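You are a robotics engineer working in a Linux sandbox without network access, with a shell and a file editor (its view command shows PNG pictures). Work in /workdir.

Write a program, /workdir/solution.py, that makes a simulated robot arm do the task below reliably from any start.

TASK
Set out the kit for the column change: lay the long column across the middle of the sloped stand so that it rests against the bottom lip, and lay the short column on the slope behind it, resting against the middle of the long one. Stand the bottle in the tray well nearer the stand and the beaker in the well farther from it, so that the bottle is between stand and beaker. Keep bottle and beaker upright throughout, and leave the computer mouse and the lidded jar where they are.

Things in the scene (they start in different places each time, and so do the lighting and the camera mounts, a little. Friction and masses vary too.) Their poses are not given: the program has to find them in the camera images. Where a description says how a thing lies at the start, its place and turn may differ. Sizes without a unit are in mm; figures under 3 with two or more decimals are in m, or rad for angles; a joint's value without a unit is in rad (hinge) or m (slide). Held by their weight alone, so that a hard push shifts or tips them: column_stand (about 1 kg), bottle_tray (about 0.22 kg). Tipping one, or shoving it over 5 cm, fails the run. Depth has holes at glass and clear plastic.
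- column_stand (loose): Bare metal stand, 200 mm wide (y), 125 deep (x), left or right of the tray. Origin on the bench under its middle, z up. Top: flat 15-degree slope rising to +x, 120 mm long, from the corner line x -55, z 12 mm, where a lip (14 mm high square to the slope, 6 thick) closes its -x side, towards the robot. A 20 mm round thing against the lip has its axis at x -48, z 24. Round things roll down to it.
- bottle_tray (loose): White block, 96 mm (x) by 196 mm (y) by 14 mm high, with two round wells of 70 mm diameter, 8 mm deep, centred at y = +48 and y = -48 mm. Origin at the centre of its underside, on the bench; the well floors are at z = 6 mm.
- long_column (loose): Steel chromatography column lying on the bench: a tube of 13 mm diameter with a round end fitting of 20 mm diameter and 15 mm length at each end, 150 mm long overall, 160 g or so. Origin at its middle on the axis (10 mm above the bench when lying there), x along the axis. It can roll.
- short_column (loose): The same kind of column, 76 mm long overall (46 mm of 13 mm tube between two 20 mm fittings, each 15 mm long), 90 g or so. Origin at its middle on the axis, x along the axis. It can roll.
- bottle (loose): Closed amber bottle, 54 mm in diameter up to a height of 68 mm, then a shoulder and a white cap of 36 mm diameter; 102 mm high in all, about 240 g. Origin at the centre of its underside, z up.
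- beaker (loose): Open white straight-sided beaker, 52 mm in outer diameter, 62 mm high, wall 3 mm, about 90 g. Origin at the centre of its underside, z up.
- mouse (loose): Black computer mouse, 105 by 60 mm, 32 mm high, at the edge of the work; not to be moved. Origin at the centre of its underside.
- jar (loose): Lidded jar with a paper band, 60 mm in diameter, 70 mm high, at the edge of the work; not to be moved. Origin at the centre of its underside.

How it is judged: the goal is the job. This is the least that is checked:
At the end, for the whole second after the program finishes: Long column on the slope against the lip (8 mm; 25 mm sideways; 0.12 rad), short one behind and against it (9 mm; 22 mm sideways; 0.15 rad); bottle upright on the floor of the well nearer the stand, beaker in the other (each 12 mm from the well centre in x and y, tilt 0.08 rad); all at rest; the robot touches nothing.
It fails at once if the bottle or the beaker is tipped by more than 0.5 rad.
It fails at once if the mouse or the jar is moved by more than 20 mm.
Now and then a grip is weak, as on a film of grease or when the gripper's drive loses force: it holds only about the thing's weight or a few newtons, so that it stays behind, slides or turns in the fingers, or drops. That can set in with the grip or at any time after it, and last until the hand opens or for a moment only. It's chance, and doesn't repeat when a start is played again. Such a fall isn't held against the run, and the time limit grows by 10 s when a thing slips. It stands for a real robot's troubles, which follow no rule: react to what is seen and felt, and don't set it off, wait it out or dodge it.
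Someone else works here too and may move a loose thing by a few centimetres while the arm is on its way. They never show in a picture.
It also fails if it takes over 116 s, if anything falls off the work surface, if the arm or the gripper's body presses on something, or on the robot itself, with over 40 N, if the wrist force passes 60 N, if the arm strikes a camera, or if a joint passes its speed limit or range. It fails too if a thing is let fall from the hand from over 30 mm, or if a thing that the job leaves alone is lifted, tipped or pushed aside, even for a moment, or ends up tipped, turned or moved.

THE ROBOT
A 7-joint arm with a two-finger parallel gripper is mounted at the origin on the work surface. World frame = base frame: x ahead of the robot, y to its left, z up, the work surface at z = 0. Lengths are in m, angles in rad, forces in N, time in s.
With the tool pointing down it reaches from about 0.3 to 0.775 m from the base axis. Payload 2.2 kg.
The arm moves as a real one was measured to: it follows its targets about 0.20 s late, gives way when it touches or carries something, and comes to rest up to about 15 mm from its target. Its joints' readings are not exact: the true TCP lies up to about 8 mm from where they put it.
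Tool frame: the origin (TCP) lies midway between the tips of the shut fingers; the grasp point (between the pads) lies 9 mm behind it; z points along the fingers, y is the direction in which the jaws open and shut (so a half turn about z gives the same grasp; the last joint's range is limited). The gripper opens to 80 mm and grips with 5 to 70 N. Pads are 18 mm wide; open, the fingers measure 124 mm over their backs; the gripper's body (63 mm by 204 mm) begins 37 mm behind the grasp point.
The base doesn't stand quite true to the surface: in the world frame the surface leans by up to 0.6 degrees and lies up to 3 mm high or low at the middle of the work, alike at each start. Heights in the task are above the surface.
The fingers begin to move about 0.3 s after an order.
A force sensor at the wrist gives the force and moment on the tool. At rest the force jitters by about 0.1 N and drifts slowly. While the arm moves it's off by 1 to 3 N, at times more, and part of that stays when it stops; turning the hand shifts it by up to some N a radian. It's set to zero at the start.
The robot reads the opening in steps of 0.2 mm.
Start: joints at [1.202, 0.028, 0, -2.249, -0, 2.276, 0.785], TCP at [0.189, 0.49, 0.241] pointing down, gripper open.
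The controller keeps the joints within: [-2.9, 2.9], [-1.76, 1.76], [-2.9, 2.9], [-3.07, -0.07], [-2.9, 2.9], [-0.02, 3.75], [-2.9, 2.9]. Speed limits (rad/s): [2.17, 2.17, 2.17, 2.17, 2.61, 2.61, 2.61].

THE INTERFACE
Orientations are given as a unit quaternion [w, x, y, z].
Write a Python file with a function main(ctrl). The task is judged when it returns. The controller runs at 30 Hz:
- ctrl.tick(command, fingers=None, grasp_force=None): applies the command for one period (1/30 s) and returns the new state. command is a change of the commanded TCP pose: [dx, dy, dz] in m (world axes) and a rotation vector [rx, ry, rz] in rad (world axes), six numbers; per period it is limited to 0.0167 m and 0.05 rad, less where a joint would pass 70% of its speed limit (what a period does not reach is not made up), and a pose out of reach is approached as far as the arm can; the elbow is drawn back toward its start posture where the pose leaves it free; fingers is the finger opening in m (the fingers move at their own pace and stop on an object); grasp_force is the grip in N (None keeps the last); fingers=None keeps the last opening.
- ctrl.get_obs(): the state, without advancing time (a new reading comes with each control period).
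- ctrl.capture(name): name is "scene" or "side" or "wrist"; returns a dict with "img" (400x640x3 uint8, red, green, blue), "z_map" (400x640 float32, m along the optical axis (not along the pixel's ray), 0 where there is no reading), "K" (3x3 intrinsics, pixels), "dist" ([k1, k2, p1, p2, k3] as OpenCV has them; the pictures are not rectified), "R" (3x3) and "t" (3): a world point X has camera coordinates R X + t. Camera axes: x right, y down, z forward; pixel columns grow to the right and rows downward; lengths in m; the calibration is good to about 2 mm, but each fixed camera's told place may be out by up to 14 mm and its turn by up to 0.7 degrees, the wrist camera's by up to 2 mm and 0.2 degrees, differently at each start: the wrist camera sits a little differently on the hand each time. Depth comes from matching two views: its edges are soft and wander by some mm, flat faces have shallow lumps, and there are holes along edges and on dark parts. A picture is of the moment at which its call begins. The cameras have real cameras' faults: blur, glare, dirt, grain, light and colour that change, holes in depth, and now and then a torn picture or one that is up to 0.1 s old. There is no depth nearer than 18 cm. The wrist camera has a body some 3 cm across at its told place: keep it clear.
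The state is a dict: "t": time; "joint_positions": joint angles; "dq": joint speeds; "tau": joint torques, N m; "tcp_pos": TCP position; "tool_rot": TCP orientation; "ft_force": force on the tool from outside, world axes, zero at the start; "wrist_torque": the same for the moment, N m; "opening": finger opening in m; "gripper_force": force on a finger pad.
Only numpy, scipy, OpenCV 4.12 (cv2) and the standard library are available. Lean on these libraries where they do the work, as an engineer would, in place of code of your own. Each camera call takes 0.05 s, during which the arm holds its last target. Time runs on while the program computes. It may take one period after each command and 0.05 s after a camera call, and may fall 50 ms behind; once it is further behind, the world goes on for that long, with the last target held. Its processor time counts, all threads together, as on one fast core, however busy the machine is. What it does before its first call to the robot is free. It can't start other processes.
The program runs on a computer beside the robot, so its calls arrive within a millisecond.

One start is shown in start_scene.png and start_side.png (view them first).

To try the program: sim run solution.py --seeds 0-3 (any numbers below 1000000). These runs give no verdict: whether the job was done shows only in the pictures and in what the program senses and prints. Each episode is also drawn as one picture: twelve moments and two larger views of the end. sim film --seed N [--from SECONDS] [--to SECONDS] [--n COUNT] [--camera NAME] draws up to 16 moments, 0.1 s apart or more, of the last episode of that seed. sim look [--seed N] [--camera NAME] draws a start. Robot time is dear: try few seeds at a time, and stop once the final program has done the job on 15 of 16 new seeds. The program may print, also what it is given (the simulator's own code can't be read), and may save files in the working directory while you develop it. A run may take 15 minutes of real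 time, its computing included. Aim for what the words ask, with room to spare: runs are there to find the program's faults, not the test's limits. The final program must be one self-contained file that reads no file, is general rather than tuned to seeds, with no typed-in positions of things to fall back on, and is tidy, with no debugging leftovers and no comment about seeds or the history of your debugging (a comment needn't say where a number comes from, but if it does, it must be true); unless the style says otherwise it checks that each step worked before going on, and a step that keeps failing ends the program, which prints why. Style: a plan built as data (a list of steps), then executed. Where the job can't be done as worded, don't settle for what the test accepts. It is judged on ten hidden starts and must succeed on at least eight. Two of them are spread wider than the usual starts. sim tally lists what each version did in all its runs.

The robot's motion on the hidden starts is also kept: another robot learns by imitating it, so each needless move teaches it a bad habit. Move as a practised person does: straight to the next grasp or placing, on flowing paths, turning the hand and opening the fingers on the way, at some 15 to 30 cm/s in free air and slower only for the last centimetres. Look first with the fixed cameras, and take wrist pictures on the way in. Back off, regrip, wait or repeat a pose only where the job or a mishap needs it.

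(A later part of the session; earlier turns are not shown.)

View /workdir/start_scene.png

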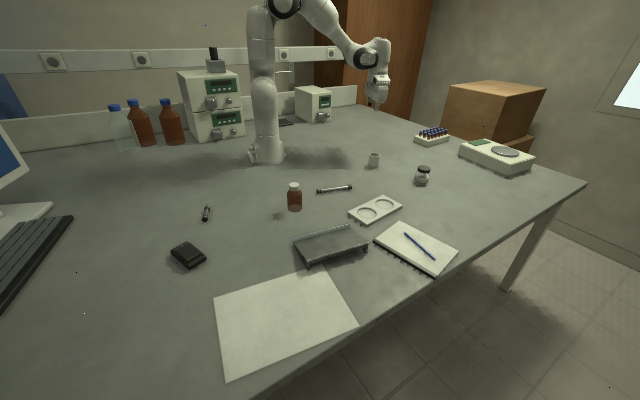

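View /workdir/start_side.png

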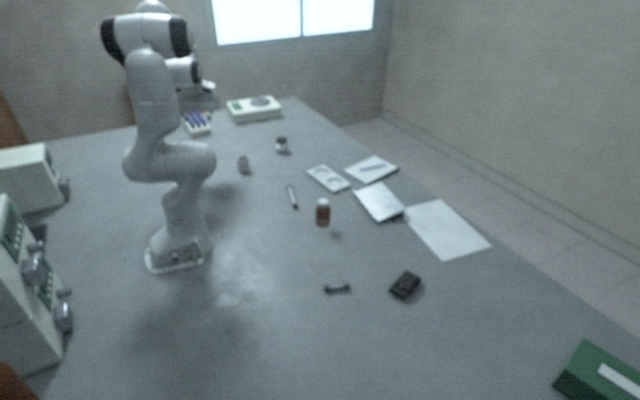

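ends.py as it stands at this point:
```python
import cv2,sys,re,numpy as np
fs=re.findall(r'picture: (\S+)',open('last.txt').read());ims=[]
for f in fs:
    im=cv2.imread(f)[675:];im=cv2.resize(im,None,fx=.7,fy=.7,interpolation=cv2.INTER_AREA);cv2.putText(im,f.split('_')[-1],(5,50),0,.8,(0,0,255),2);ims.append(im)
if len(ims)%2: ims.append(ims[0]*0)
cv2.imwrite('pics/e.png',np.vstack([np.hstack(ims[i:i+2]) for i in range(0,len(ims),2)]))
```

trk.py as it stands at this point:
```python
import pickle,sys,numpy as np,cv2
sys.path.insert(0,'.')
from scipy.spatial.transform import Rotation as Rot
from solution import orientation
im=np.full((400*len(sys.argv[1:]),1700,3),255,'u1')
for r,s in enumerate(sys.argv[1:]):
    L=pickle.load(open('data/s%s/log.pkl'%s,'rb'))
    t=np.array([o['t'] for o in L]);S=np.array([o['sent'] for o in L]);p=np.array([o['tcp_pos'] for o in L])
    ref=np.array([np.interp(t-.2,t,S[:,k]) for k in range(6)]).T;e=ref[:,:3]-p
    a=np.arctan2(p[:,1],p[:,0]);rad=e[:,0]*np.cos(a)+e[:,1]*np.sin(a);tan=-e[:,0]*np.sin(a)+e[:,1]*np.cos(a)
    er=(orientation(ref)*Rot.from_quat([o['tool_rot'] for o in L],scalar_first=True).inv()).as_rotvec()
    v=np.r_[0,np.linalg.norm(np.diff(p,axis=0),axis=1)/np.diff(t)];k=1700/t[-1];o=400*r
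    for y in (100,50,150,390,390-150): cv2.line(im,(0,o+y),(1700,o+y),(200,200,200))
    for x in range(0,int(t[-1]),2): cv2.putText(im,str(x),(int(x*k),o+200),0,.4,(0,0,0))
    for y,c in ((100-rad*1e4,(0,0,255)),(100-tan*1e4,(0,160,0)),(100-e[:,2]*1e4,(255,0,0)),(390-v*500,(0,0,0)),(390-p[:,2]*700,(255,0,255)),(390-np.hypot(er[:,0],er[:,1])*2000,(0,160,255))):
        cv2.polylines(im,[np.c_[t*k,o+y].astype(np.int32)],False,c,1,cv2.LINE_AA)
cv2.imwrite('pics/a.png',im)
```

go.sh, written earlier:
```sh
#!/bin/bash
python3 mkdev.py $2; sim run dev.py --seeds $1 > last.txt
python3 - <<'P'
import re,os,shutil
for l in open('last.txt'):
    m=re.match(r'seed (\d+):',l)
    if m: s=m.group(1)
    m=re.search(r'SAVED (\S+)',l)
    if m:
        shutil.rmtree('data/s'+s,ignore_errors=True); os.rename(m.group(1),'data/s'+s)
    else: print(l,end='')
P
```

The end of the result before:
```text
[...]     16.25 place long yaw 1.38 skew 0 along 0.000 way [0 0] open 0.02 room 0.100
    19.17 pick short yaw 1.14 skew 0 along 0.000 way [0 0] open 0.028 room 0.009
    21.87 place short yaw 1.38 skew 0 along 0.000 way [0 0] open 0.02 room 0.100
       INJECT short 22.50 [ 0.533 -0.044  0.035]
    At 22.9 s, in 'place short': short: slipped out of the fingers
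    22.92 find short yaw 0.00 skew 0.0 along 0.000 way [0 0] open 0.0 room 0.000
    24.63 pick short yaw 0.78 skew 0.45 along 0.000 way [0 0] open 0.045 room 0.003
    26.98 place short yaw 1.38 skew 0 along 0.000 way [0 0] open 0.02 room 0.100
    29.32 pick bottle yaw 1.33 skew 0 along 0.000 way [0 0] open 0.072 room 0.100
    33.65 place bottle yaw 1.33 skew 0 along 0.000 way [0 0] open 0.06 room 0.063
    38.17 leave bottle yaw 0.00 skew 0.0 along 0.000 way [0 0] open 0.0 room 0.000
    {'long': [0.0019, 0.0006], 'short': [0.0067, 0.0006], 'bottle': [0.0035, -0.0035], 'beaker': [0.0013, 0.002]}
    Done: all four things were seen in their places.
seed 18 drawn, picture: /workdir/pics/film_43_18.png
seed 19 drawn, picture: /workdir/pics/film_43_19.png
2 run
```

```bash
cd /workdir; rm -rf data/s1[1-9] data/sold data/s2[0-2]; ./go.sh 100-107 | grep -vE "^ +[0-9.]+ (place|leave)|drawn" | sed 's/skew 0 along 0.000 way \[0 0\]//'; python3 ends.py; sim tally | tail -2; python3 trk.py 100 101 102 103
```

View /workdir/pics/e.png

```text
seed 100: ran (35.03 s, 0.6 s of it while the program computed)
  peaks (forces smoothed over 0.04 s; joint_speed as a share of its limit): {'wrist_N': 8.21, 'joint_speed': 0.44}
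  printed:
    {'stand': [0.649, 0.246, -0.188], 'tray': [0.565, -0.164, 0.18], 'bottle': [0.4860000014305115, 0.11900000274181366, 0.0], 'beaker': [0.40299999713897705, -0.2460000067949295, 0.0], 'long': [0.435, -0.004, -1.495], 'short': [0.39, 0.341, -0.462]}
    0.96 pick beaker yaw 1.23  open 0.08 room 0.064
    8.46 pick bottle yaw 1.23  open 0.072 room 0.083
    At 13.1 s, in 'place bottle': bottle: slipped out of the fingers
    13.09 find bottle yaw 0.00 skew 0.0 along 0.000 way [0 0] open 0.0 room 0.000
    14.36 pick bottle yaw 1.23  open 0.072 room 0.083
    19.44 pick long yaw 1.65  open 0.045 room 0.056
    25.81 pick short yaw 2.69  open 0.045 room 0.055
    {'long': [0.0008, 0.0006], 'short': [0.0055, 0.0005], 'bottle': [0.0037, 0.0014], 'beaker': [-0.0005, -0.0023]}
    Done: all four things were seen in their places.
seed 101: ran (29.85 s, 0.55 s of it while the program computed)
  peaks (forces smoothed over 0.04 s; joint_speed as a share of its limit): {'wrist_N': 8.07, 'joint_speed': 0.41}
  printed:
    {'stand': [0.641, -0.175, 0.059], 'tray': [0.56, 0.227, -0.048], 'bottle': [0.313, 0.328, 0.0], 'beaker': [0.4480000138282776, 0.09099999815225601, 0.0], 'long': [0.406, -0.396, 1.536], 'short': [0.482, -0.043, -0.612]}
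    0.94 pick bottle yaw 1.26  open 0.072 room 0.100
    6.54 pick beaker yaw 1.26  open 0.08 room 0.037
    12.82 pick long yaw 1.54  open 0.045 room 0.025
    21.24 pick short yaw 2.53  open 0.045 room 0.067
    {'long': [-0.0003, 0.0006], 'short': [0.0053, 0.0003], 'bottle': [-0.0006, 0.0028], 'beaker': [0.0032, -0.0004]}
    Done: all four things were seen in their places.
seed 102: ran (31.27 s, 0.53 s of it while the program computed)
  peaks (forces smoothed over 0.04 s; joint_speed as a share of its limit): {'wrist_N': 7.63, 'joint_speed': 0.44}; upsets: ['long_column was moved 26 mm at 2.3 s']
  printed:
    {'stand': [0.595, 0.248, -0.073], 'tray': [0.563, -0.095, 0.028], 'bottle': [0.3630000054836273, -0.3370000123977661, 0.0], 'beaker': [0.371, 0.326, 0.0], 'long': [0.431, 0.193, -1.347], 'short': [0.428, -0.207, -0.878]}
    0.97 pick long yaw 1.79  open 0.045 room 0.025
    7.30 pick beaker yaw 1.60  open 0.08 room 0.078
    14.27 pick bottle yaw 1.86  open 0.072 room 0.100
    21.42 pick short yaw 2.26  open 0.045 room 0.019
    {'long': [0.0026, 0.0003], 'short': [0.0017, 0.0004], 'bottle': [0.003, -0.0032], 'beaker': [0.003, 0.0026]}
    Done: all four things were seen in their places.
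seed 103: ran (34.56 s, 0.54 s of it while the program computed)
  peaks (forces smoothed over 0.04 s; joint_speed as a share of its limit): {'wrist_N': 8.01, 'joint_speed': 0.33}; upsets: ['long_column was moved 18 mm at 3.0 s']
  printed:
    {'stand': [0.617, -0.323, 0.164], 'tray': [0.626, 0.081, 0.073], 'bottle': [0.3400000035762787, -0.4090000092983246, 0.0], 'beaker': [0.45399999618530273, -0.14300000667572021, 0.0], 'long': [0.535, 0.029, 1.553], 'short': [0.378, 0.338, -1.033]}
    0.95 pick long yaw 1.55  open 0.028 room 0.011
    2.65 pick long yaw 1.54 skew 0 along -0.048 way [0 0] open 0.028 room 0.006
    8.53 pick bottle yaw 1.91  open 0.072 room 0.100
    16.18 pick beaker yaw 1.91  open 0.08 room 0.097
    23.18 pick short yaw 2.11  open 0.045 room 0.100
    {'long': [-0.0085, 0.0002], 'short': [0.0021, 0.0001], 'bottle': [0.0017, -0.0039], 'beaker': [0.0029, 0.0001]}
    Done: all four things were seen in their places.
seed 104: ran (30.27 s, 0.49 s of it while the program computed)
  peaks (forces smoothed over 0.04 s; joint_speed as a share of its limit): {'wrist_N': 6.5, 'joint_speed': 0.43}
  printed:
    {'stand': [0.623, 0.245, -0.181], 'tray': [0.599, -0.082, -0.023], 'bottle': [0.332, 0.395, 0.0], 'beaker': [0.3499999940395355, -0.33000001311302185, 0.0], 'long': [0.403, -0.135, -1.413], 'short': [0.495, 0.156, 1.363]}
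    0.93 pick bottle yaw 0.24  open 0.072 room 0.100
    7.41 pick beaker yaw -1.33  open 0.08 room 0.089
    14.69 pick long yaw -1.41  open 0.045 room 0.055
    22.14 pick short yaw 1.36 skew 0 along -0.011 way [0 0] open 0.045 room 0.014
    23.12 pick short yaw 1.41  open 0.028 room 0.008
    {'long': [-0.0044, 0.0006], 'short': [-0.0015, 0.0007], 'bottle': [0.0007, -0.0026], 'beaker': [0.0005, -0.0036]}
    Done: all four things were seen in their places.
seed 105: ran (34.97 s, 0.45 s of it while the program computed)
  peaks (forces smoothed over 0.04 s; joint_speed as a share of its limit): {'wrist_N': 10.24, 'joint_speed': 0.51}; upsets: ['long_column was moved 29 mm at 5.5 s']
  printed:
    {'stand': [0.63, 0.196, -0.04], 'tray': [0.652, -0.283, 0.011], 'bottle': [0.313, 0.384, 0.0], 'beaker': [0.47999998927116394, 0.19200000166893005, 0.0], 'long': [0.448, -0.027, 1.372], 'short': [0.32, -0.384, -0.131]}
    0.95 pick beaker yaw 1.32  open 0.08 room 0.030
    8.53 pick long yaw 1.37  open 0.045 room 0.098
    15.48 pick bottle yaw 0.01  open 0.072 room 0.100
    23.83 pick short yaw -0.13  open 0.045 room 0.100
    {'long': [-0.0002, 0.0002], 'short': [-0.002, 0.0], 'bottle': [0.0021, -0.0009], 'beaker': [0.0052, -0.0003]}
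    Done: all four things were seen in their places.
seed 106: ran (29.57 s, 0.42 s of it while the program computed)
  peaks (forces smoothed over 0.04 s; joint_speed as a share of its limit): {'wrist_N': 8.79, 'joint_speed': 0.41}
  printed:
    {'stand': [0.64, -0.168, -0.01], 'tray': [0.621, 0.208, -0.131], 'bottle': [0.4650000035762787, -0.3400000035762787, 0.0], 'beaker': [0.42899999022483826, 0.20000000298023224, 0.0], 'long': [0.505, -0.198, -1.233], 'short': [0.53, 0.022, 1.56]}
    0.93 pick beaker yaw 1.44  open 0.08 room 0.072
    6.94 pick long yaw 1.91  open 0.045 room 0.024
    13.81 pick bottle yaw 1.44  open 0.072 room 0.100
    21.04 pick short yaw 1.56  open 0.045 room 0.049
    {'long': [-0.0004, 0.0006], 'short': [0.0029, 0.0003], 'bottle': [0.002, -0.004], 'beaker': [0.0014, 0.0024]}
    Done: all four things were seen in their places.
seed 107: ran (33.2 s, 0.47 s of it while the program computed)
  peaks (forces smoothed over 0.04 s; joint_speed as a share of its limit): {'wrist_N': 9.09, 'joint_speed': 0.52}
  printed:
    {'stand': [0.625, 0.08, 0.139], 'tray': [0.622, -0.315, 0.212], 'bottle': [0.4860000014305115, 0.1899999976158142, 0.0], 'beaker': [0.46299999952316284, 0.017000000923871994, 0.0], 'long': [0.388, -0.279, 1.253], 'short': [0.411, 0.242, 0.571]}
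    0.97 pick beaker yaw 1.26  open 0.08 room 0.048
    8.48 pick long yaw 1.25  open 0.045 room 0.078
    15.78 pick bottle yaw 1.00  open 0.072 room 0.062
    22.90 pick short yaw 0.57  open 0.045 room 0.061
    {'long': [-0.0016, 0.0006], 'short': [0.0021, 0.0003], 'bottle': [0.0056, 0.0012], 'beaker': [0.0052, 0.0023]}
    Done: all four things were seen in their places.
8 run
version 12, dev.py: 8 runs, on seeds 100-107; peak wrist force 10 N, highest fall 0 mm, largest shift of a thing to be left alone 0 mm
The program as it stands hasn't run.
```

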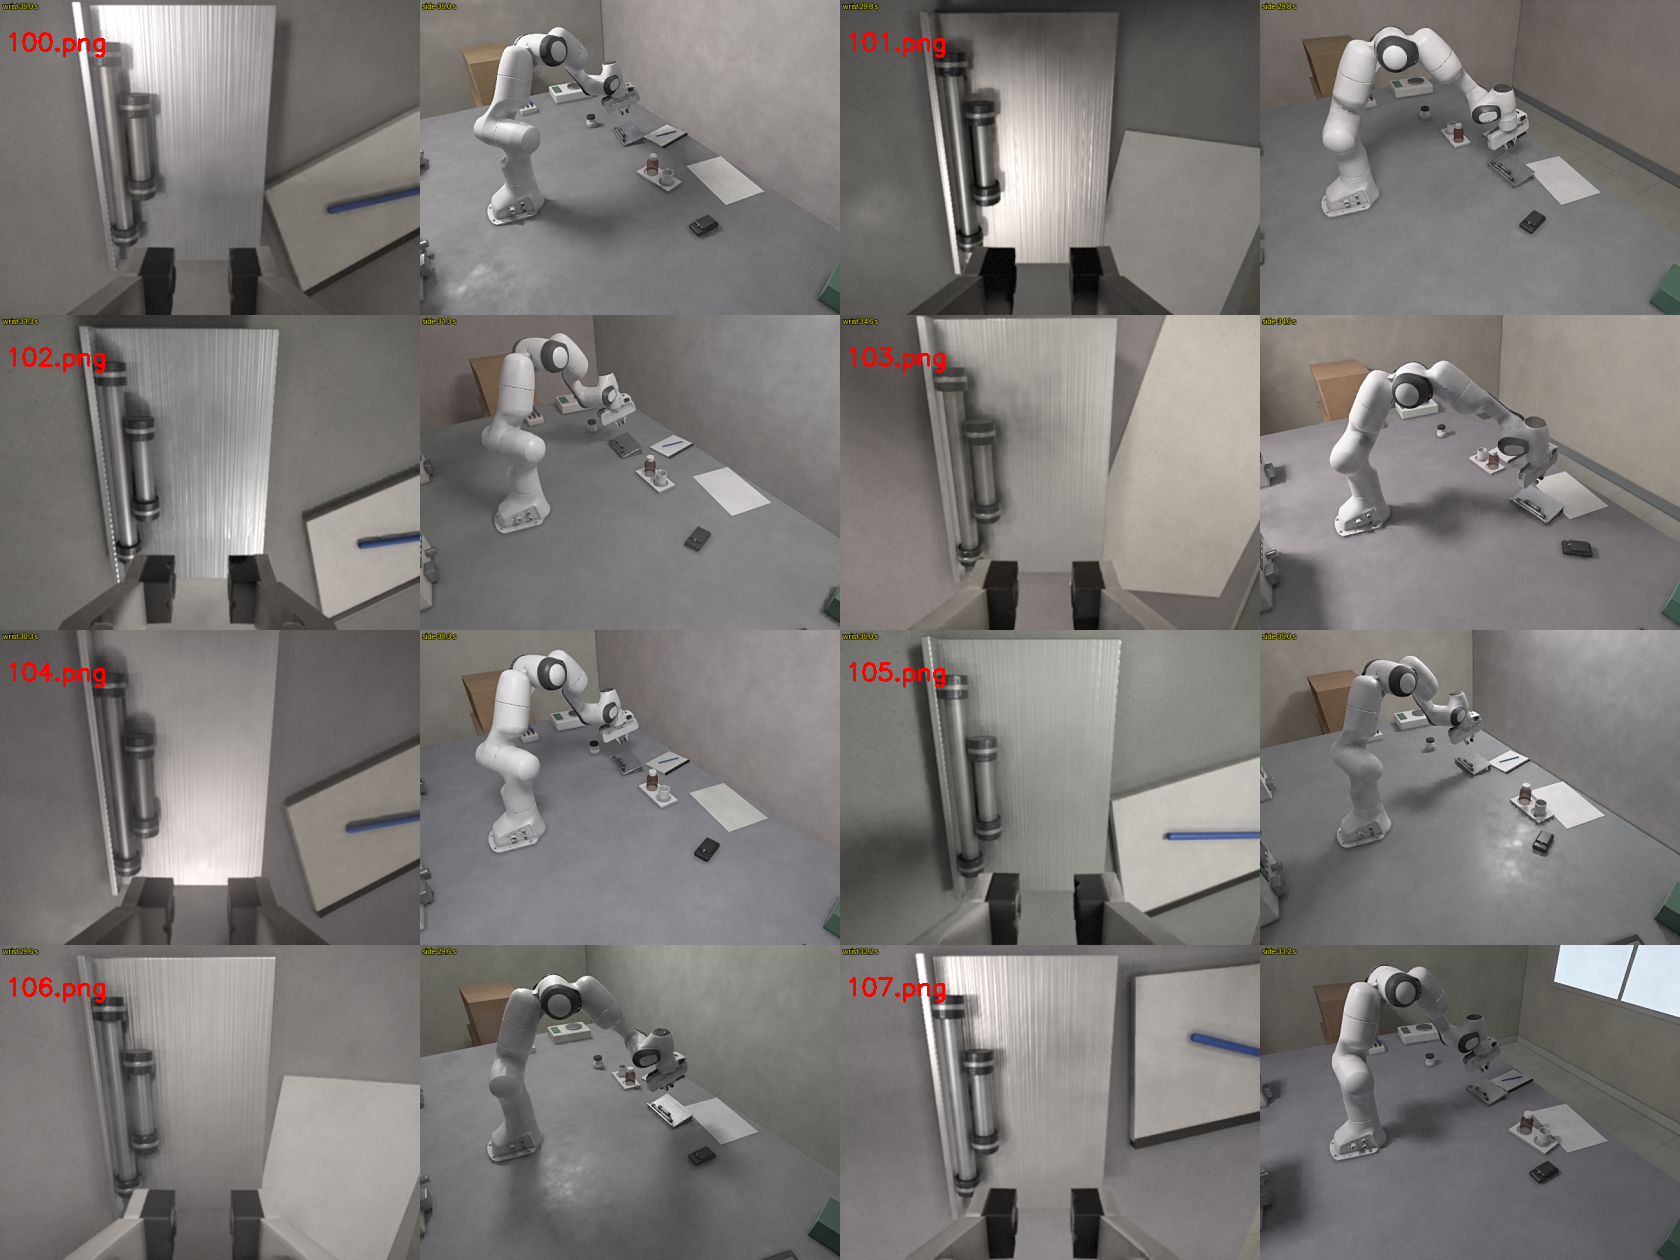

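```bash
cd /workdir && wc -l solution.py && sed -n 1,420p solution.py
```

```bash
cd /workdir && sed -n 420,760p solution.py
```

```bash
cd /workdir && sed -n '760,$p' solution.py
```

View /workdir/pics/a.png

```text
1326 solution.py
import functools
import itertools
from collections import Counter, deque
from dataclasses import dataclass, field, replace

import cv2
import numpy as np
from scipy.spatial.transform import Rotation

# ------------------------------------------------------------------ the things

SLOPE = np.radians(15)
COLUMN_RADIUS = 0.010
WELL_OFFSET, WELL_FLOOR = 0.048, 0.006
LIP_REST_X = -0.048
COLUMN_PITCH = 0.0165 * np.cos(SLOPE)       # in x, from the long column's axis to the short one's


def slope_height(x):
    return 0.012 + (x + 0.055) * np.tan(SLOPE)


def stand_top(x, y):
    inside = (x > -0.0645) & (x < 0.061) & (abs(y) < 0.1)
    return inside * np.where(x < -0.057, 0.0245, slope_height(x))


def tray_top(x, y):
    inside = (abs(x) < 0.048) & (abs(y) < 0.098)
    return inside * np.where(np.hypot(x, abs(y) - WELL_OFFSET) < 0.035, WELL_FLOOR, 0.014)


def column_top(length, x, y):
    radius = np.where(abs(x) > length / 2 - 0.015, COLUMN_RADIUS, 0.0065)
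    inside = (abs(x) < length / 2) & (abs(y) < radius + 0.001)
    return inside * (COLUMN_RADIUS + np.sqrt(np.maximum(radius**2 - y**2, 0)))


def bottle_top(x, y):
    """The cap alone, as the glass gives no depth."""
    return (np.hypot(x, y) < 0.019) * 0.102


def beaker_top(x, y):
    """The rim alone; what is seen inside it depends on the viewpoint and is not compared."""
    radius = np.hypot(x, y)
    return np.where(radius < 0.022, np.nan, (radius < 0.027) * 0.058)


@dataclass(frozen=True)
class Shape:
    top: object                 # height of the upper surface over the thing's own x, y
    half: tuple                 # half sizes in x and y
    height: float
    outline: tuple              # lowest and highest height of the outline seen from above
    max_misfit: float
    round: bool = False


SHAPES = {
    "stand": Shape(stand_top, (0.065, 0.1), 0.043, (0.022, 0.043), 0.2),
    "tray": Shape(tray_top, (0.048, 0.098), 0.014, (0.014, 0.014), 0.2),
    "bottle": Shape(bottle_top, (0.027, 0.027), 0.102, (0.102, 0.102), 0.3, round=True),
    "beaker": Shape(beaker_top, (0.026, 0.026), 0.062, (0.060, 0.060), 0.38, round=True),
    "long": Shape(functools.partial(column_top, 0.150), (0.075, 0.01), 0.020, (0.013, 0.013), 0.3),
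    "short": Shape(functools.partial(column_top, 0.076), (0.038, 0.01), 0.020, (0.013, 0.013), 0.3),
}
SUPPORTS = ("stand", "tray")
COLUMNS = ("long", "short")
TALL_TOPS = {"bottle": (0.088, 0.115), "beaker": (0.047, 0.061)}    # as the fixed cameras measure them


def turn(angle):
    c, s = np.cos(angle), np.sin(angle)
    return np.array([[c, -s], [s, c]])


def to_world(pose, xy):
    """Points of a thing at pose (x, y, yaw), in the world."""
    return np.asarray(xy) @ turn(pose[2]).T + pose[:2]


def to_local(pose, xy):
    return (np.asarray(xy) - pose[:2]) @ turn(pose[2])


def support_of(name):
    return "stand" if name in COLUMNS else "tray"


def unit(vector):
    return np.divide(vector, np.linalg.norm(vector))


def wrap(angle, period):
    return (angle + period / 2) % period - period / 2


# ------------------------------------------------------------------ depth pictures to height maps

AREA = np.array([[-0.05, -0.66], [0.85, 0.66]])      # the part of the bench that is mapped
FINE_CELL, COARSE_CELL = 0.002, 0.005
YAW_STEP = 0.05
UNSEEN = 0.7                                        # the misfit of a place that is out of sight


@functools.lru_cache(maxsize=None)
def pixel_rays(intrinsics, distortion, size, stride):
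    v, u = np.mgrid[0:size[0]:stride, 0:size[1]:stride].astype(np.float32)
    flat = cv2.undistortPoints(np.dstack([u, v]).reshape(-1, 1, 2),
                               np.reshape(intrinsics, (3, 3)), np.array(distortion))
    return np.dstack([flat.reshape(*u.shape, 2), np.ones_like(u)])


def fit_bench(points, origin):
    """Slopes of the bench and its height at the origin, or None if too little of it is seen."""
    if len(points) < 500:
        return None
    terms = np.c_[points[:, :2] - origin, np.ones(len(points))]
    error = points[:, 2] - np.percentile(points[:, 2], 25)
    for band in (0.008, 0.005, 0.003, 0.003):
        bench = abs(error) < band
        if bench.sum() < 300:
            return None
        plane = np.linalg.lstsq(terms[bench], points[bench, 2], rcond=None)[0]
        error = points[:, 2] - terms @ plane
    return plane if np.hypot(*plane[:2]) < 0.08 else None


def in_area(points):
    x, y = points[..., 0], points[..., 1]
    return (x > AREA[0, 0]) & (x < AREA[1, 0]) & (y > AREA[0, 1]) & (y < AREA[1, 1])


class NoBench(Exception):
    """A picture shows too little of the bench to be levelled."""


class View:
    """A depth picture, turned about a pivot and shifted so that the bench in it is z = 0."""

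    def __init__(self, picture, depth, pivot, cell, stride=1):
        self.K, self.dist, self.cell, self.stride = picture["K"], picture["dist"], cell, stride
        rays = pixel_rays(tuple(self.K.ravel()), tuple(self.dist), depth.shape, stride)
        self.depth = depth[::stride, ::stride]
        local = rays * self.depth[..., None]
        eye = -picture["R"].T @ picture["t"]
        sample = local[::3, ::3][self.depth[::3, ::3] > 0] @ picture["R"] + eye
        plane = fit_bench(sample[in_area(sample) & (sample[:, 2] > -0.06)], pivot[:2])
        if plane is None:
            raise NoBench
        self.lean, self.rise = np.array([-plane[1], plane[0], 0]), -plane[2]
        upright = Rotation.from_rotvec(self.lean).as_matrix()
        self.axes = upright @ picture["R"].T
        self.eye = upright @ (eye - pivot) + pivot + (0, 0, self.rise)
        points = cv2.transform(local, np.c_[self.axes, self.eye])
        self.cloud = points
        self.heights = np.where(self.depth > 0, points[..., 2], 1).astype(np.float32)
        self.points = points[(self.heights > -0.02) & (self.heights < 0.13) & in_area(points)]
        size = np.rint((AREA[1] - AREA[0]) / cell).astype(int) + 1
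        i, j = np.rint((self.points[:, :2] - AREA[0]) / cell).astype(int).T
        top = np.full(size.prod(), -1, np.float32)
        np.maximum.at(top, i * size[1] + j, self.points[:, 2])
        top = top.reshape(size)
        self.top = np.where(top > -1, top, cv2.dilate(top, None))

    def pixels(self, points):
        """Where points lie in the (thinned) picture."""
        local = cv2.transform(points.astype(np.float32), np.c_[self.axes.T, -self.axes.T @ self.eye])
        x, y = (local[..., k] / np.maximum(local[..., 2], 0.01) for k in (0, 1))
        r2 = np.minimum(x * x + y * y, 2)
        k1, k2, _, _, k3 = map(float, self.dist)
        scale = (1 + r2 * (k1 + r2 * (k2 + r2 * k3))) / self.stride
        return [(v * scale * self.K[k, k] + self.K[k, 2] / self.stride).astype(np.float32)
                for k, v in enumerate((x, y))]

    def perch(self, name, pose, floor):
        """If a thing is not sitting flat on the floor: how high it sits, and its slopes in x and y."""
        shape = SHAPES[name]
        n = int(shape.half[0] / self.cell)
        cells = np.mgrid[-n:n + 1, -n:n + 1].reshape(2, -1).T + np.rint((pose[:2] - AREA[0]) / self.cell).astype(int)
        x, y = to_local(pose, cells * self.cell + AREA[0]).T
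        top = self.top[tuple(np.clip(cells, 0, np.subtract(self.top.shape, 1)).T)]
        nominal = np.nan_to_num(shape.top(x, y))
        crest = (top > 0) & (nominal > 0) & (shape.round | (abs(y) < 0.003))
        if crest.sum() < 20:
            return None
        lift = top[crest] - (shape.height if shape.round else nominal[crest])
        terms = np.c_[np.ones(len(x)), x, y * shape.round][crest]
        fitting = abs(lift - np.median(lift)) < 0.015
        for _ in range(3):
            plane = np.linalg.lstsq(terms[fitting], lift[fitting], rcond=None)[0]
            fitting = abs(terms @ plane - lift) < 0.004
        if shape.round:
            propped = plane[0] > floor + 0.0015 and np.percentile(lift, 85) > floor + 0.004
        else:
            propped = abs(plane[0] - floor) > 0.003 or abs(plane[1]) > 0.07
        return np.r_[plane[0], turn(pose[2]) @ np.clip(plane[1:], -0.4, 0.4)] if propped else None

    def shows(self, point, margin):
        """Whether a point lies within a margin (in metres) of the picture."""
        x, y, z = (point - self.eye) @ self.axes
        half = np.array(self.depth.shape[::-1]) * self.stride / 2 / self.K[0, 0]
        return bool((np.abs([x, y]) < half * z + margin).all())

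    def surface(self, xy, outline):
        """Heights over a grid, and which of them are known.

        The shadow behind an edge is known to be low wherever the camera sees past the
        height of the outline."""
        i, j = np.rint((xy[0, 0] - AREA[0]) / self.cell)
        top = cv2.warpAffine(self.top, np.float32([[1, 0, -j], [0, 1, -i]]), outline.shape[::-1],
                             flags=cv2.INTER_NEAREST, borderValue=-1)
        beyond = cv2.remap(self.heights, *self.pixels(np.dstack([xy, outline])), cv2.INTER_NEAREST, borderValue=1)
        low = beyond < outline - np.maximum(0.004, 0.12 * outline)
        return np.maximum(np.where(low, np.minimum(top, beyond), top), 0), (top > -1) | low


class LowView:
    """What a fixed camera shows of the low things on the open bench, seen as if from above."""

    def __init__(self, view, poses, ruled_out):
        self.view, self.cell = view, view.cell
        xy = area_grid(view.cell)
        bulky = cv2.morphologyEx(np.uint8(view.top > 0.025), cv2.MORPH_OPEN, np.ones((2, 2), np.uint8))
        for name in SUPPORTS:
            bulky |= (abs(to_local(poses[name], xy)) < np.subtract(SHAPES[name].half, 0.005)).all(-1)
        for place in ruled_out:
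            bulky |= np.linalg.norm(xy - place, axis=-1) < 0.05
        i, j = np.float32(np.moveaxis((view.cloud[..., :2] - AREA[0]) / view.cell, -1, 0))
        near = cv2.remap(cv2.dilate(bulky, np.ones((7, 7), np.uint8)), j, i, cv2.INTER_NEAREST)
        taken = np.uint8((view.heights > 0.026) | (near > 0) & (view.heights > 0.004))
        taken = cv2.morphologyEx(taken, cv2.MORPH_OPEN, np.ones((2, 2), np.uint8))
        self.heights = np.where(cv2.dilate(taken, np.ones((5, 5), np.uint8)), 1, view.heights)

    def surface(self, xy, outline):
        height = cv2.remap(self.heights, *self.view.pixels(np.dstack([xy, outline])), cv2.INTER_LINEAR, borderValue=1)
        return height, (height < 0.03) & in_area(xy) & (np.linalg.norm(xy, axis=-1) > 0.2)


def area_grid(cell):
    nx, ny = np.rint((AREA[1] - AREA[0]) / cell).astype(int) + 1
    return np.dstack(np.mgrid[:nx, :ny]) * cell + AREA[0]


def tall_things(view):
    """The middle and the height of each narrow thing that stands taller than the stand."""
    points = view.points[view.points[:, 2] > 0.047]
    cells = tuple(np.rint((points[:, :2] - AREA[0]) / view.cell).astype(int).T)
    filled = np.zeros(view.top.shape, np.uint8)
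    filled[cells] = 1
    labels = cv2.connectedComponents(cv2.dilate(filled, None))[1][cells]
    found = []
    for label in set(labels):
        part = points[labels == label]
        top = np.percentile(part[:, 2], 80)
        crown = part[part[:, 2] > top - 0.012, :2]
        whole = in_area(crown + 0.02).all() and in_area(crown - 0.02).all() and np.hypot(*crown.T).min() > 0.2
        if len(crown) > 12 and crown.std(0).max() < 0.03 and whole:
            found.append((crown.mean(0), top))
    return found


@functools.lru_cache(maxsize=2000)
def template(name, cell, yaw_index):
    """A thing's height map, and the window (the thing and a margin) in which it is compared."""
    shape, margin = SHAPES[name], 4 * cell
    rotation = turn(yaw_index * YAW_STEP)
    nx, ny = np.ceil(abs(rotation) @ np.add(shape.half, margin) / cell).astype(int)
    fine = (np.mgrid[-2 * nx:2 * nx + 2, -2 * ny:2 * ny + 2] - 0.5) * cell / 2
    x, y = np.tensordot(rotation.T, fine, 1).astype(np.float32)
    top = shape.top(x, y)
    if cell == COARSE_CELL and name in COLUMNS:         # from afar a column is a soft, even ridge
        top = cv2.GaussianBlur(np.float32((abs(x) < shape.half[0] + 0.002) & (abs(y) < 0.011)) * 0.015, None, 1.4)
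    window = (abs(x) < shape.half[0] + margin) & (abs(y) < shape.half[1] + margin) & ~np.isnan(top)
    return [cv2.resize(layer.astype(np.float32), (2 * ny + 1, 2 * nx + 1), interpolation=cv2.INTER_AREA)
            for layer in (np.nan_to_num(top), np.nan_to_num(top)**2, window)]


def backdrop(xy, cell, others):
    """Over a grid: the height of the stand and the tray, and how high the other things could account for.

    The latter is 0 on open, even ground."""
    support, cover = np.zeros((2, *xy.shape[:2]), np.float32)
    for name, pose in others.items():
        shape = SHAPES[name]
        reach = np.hypot(*shape.half) + 0.02
        low, high = (np.maximum((pose[:2] + d - xy[0, 0]) / cell, 0).astype(int) for d in (-reach, reach))
        part = np.s_[low[0]:high[0], low[1]:high[1]]
        if not support[part].size:
            continue
        x, y = np.moveaxis(to_local(pose, xy[part]), -1, 0)
        if name in SUPPORTS:
            support[part] += shape.top(x, y)
        elif shape.round:
            cover[part] += shape.height * (np.hypot(x, y) < shape.half[0] + 0.008)
        else:
            margin = 0.012 if cell == COARSE_CELL else 0.002
            cover[part] += shape.height * ((abs(x) < shape.half[0] + margin) & (abs(y) < shape.half[1] + margin))
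    kernel = np.ones((2 * round(0.004 / cell) + 1,) * 2, np.uint8)
    smear = cv2.dilate(support * (support > 0.038), kernel, iterations=4)       # behind the stand's high edge
    highest = np.maximum(cv2.dilate(support, kernel), smear)
    uneven = (cover > 0) | (highest - cv2.erode(support, kernel) > 0.005)
    return support, (highest + cover) * uneven


def vertex(before, at, after):
    """Where the parabola through three evenly spaced values has its minimum."""
    return float(np.clip((before - after) / max(2 * (before + after - 2 * at), 1e-9), -0.5, 0.5))


@dataclass
class Match:
    pose: np.ndarray
    misfit: float               # 0 for a perfect fit, about 1 for bare bench
    spread: float               # how far the thing could slide and fit about as well
    seen: float                 # the share of the thing that is in sight

    def trusted(self, name, astray=False):
        """A thing that has gone astray may lie propped up, and then fits less well."""
        leeway = 0.14 if astray and self.seen > 0.7 else 0
        return (self.misfit < SHAPES[name].max_misfit + leeway and self.spread < 0.007
                and self.seen > (0.25 if name in SUPPORTS else 0.5))


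def match(view, name, guess, radius, others, turns=(0.0,)):
    """The best fit of a thing within the radius of a guess, starting from the given turns of it."""
    shape, cell = SHAPES[name], view.cell
    n = int(np.ceil(radius / cell))
    middle = n + int(np.hypot(*np.add(shape.half, 4 * cell)) / cell) + 2
    centre = np.rint((guess[:2] - AREA[0]) / cell) * cell + AREA[0]
    xy = np.dstack(np.mgrid[-middle:middle + 1, -middle:middle + 1]) * cell + centre
    support, cover = backdrop(xy, cell, others)
    outline = support + np.clip(slope_height(to_local(guess, xy)[..., 0]), *shape.outline)
    height, known = view.surface(xy, outline)
    known &= (cover == 0) | (height > cover + 0.006) & (name in COLUMNS and cell == FINE_CELL)
    height = np.clip(height - support, 0, 1.15 * shape.height)
    layers = known * np.float32([np.ones_like(height), height, height**2])
    doubt = 0.3 if cell == COARSE_CELL or radius > 0.1 else 0.02        # how much a partial sight counts against

    @functools.lru_cache(maxsize=None)
    def fit(yaw_index):
        top, top_squared, window = template(name, cell, yaw_index)
        a, b = top.shape[0] // 2 + n, top.shape[1] // 2 + n
        seen, cross, square = (
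            cv2.matchTemplate(layer[middle - a:middle + a + 1, middle - b:middle + b + 1], kernel, cv2.TM_CCORR)
            for layer, kernel in zip(layers, (top_squared, top, window)))
        whole = top_squared.sum()
        misfit = (seen - 2 * cross + square + UNSEEN * doubt * whole) / (seen + doubt * whole)
        return float(misfit.min()), misfit, seen / whole

    def cost(yaw_index):
        return fit(yaw_index)[0]

    k, yaw = 0, 0.0
    if not shape.round:
        k = min((round((guess[2] + t) / YAW_STEP) for t in turns), key=cost)
        for _ in range(8):
            k, last = min((k, k - 1, k + 1), key=cost), k
            if k == last or cost(k) > 0.8:
                break
        yaw = (k + vertex(cost(k - 1), cost(k), cost(k + 1))) * YAW_STEP
    best, misfit, seen = fit(k)
    i, j = np.unravel_index(misfit.argmin(), misfit.shape)
    padded = np.pad(misfit, 1, mode="edge")
    within = np.array([vertex(*padded[i:i + 3, j + 1]), vertex(*padded[i + 1, j:j + 3])])
    position = centre + (within + (i - n, j - n)) * cell
    spread = np.hypot(*(np.argwhere(misfit < best + 0.01) - (i, j)).T).max() * cell
    return Match(np.r_[position, yaw], best, spread, float(seen[i, j]))


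def fixed_view(burst):
    """One view from a burst of pictures; the extreme readings of each pixel are left out."""
    middling = np.sort([picture["z_map"] for picture in burst], axis=0)[1:-1]
    depth = middling.mean(0) * (middling[0] > 0)
    return View(burst[0], depth, -burst[0]["R"].T @ burst[0]["t"], COARSE_CELL)


def search_turns(name):
    return np.arange(-0.6, 0.7, 0.2) if name in SUPPORTS else np.arange(-1.5, 1.6, 0.2)


def search_area(views, name, others):
    """Search each fixed camera's view for a thing and take the place on which they agree best.

    Returns each camera's match at that place."""
    if name in COLUMNS:
        others = [{other: pose for other, pose in poses.items() if other in COLUMNS} for poses in others]
    turns = search_turns(name)
    places = [match(view, name, np.r_[AREA.mean(0), 0], 0.6, other, turns) for view, other in zip(views, others)]
    checked = [[match(view, name, place.pose, 0.04, other) for view, other in zip(views, others)]
               for place in places]
    return min(checked, key=lambda pair: sum(m.misfit for m in pair))


# ------------------------------------------------------------------ what is known of the scene

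class Mishap(Exception):
    """A step did not work."""

    def __init__(self, thing, reason):
        super().__init__(f"{thing}: {reason}")
        self.thing = thing


class Crowded(Exception):
    """Something has turned out to be in the way of a planned step."""


@dataclass
class Estimate:
    pose: np.ndarray            # x, y, yaw
    error: float = 0.015        # standard deviation of the position
    seen_at: float = -np.inf    # when the wrist camera last saw it
    sightings: int = 0          # how many pictures in a row agree with the pose
    astray: bool = False        # whether it had to be searched for
    perches: list = field(default_factory=list)     # View.perch in the last pictures

    def perch(self):
        """Height and slopes, if the last pictures agree that the thing is propped up on something."""
```

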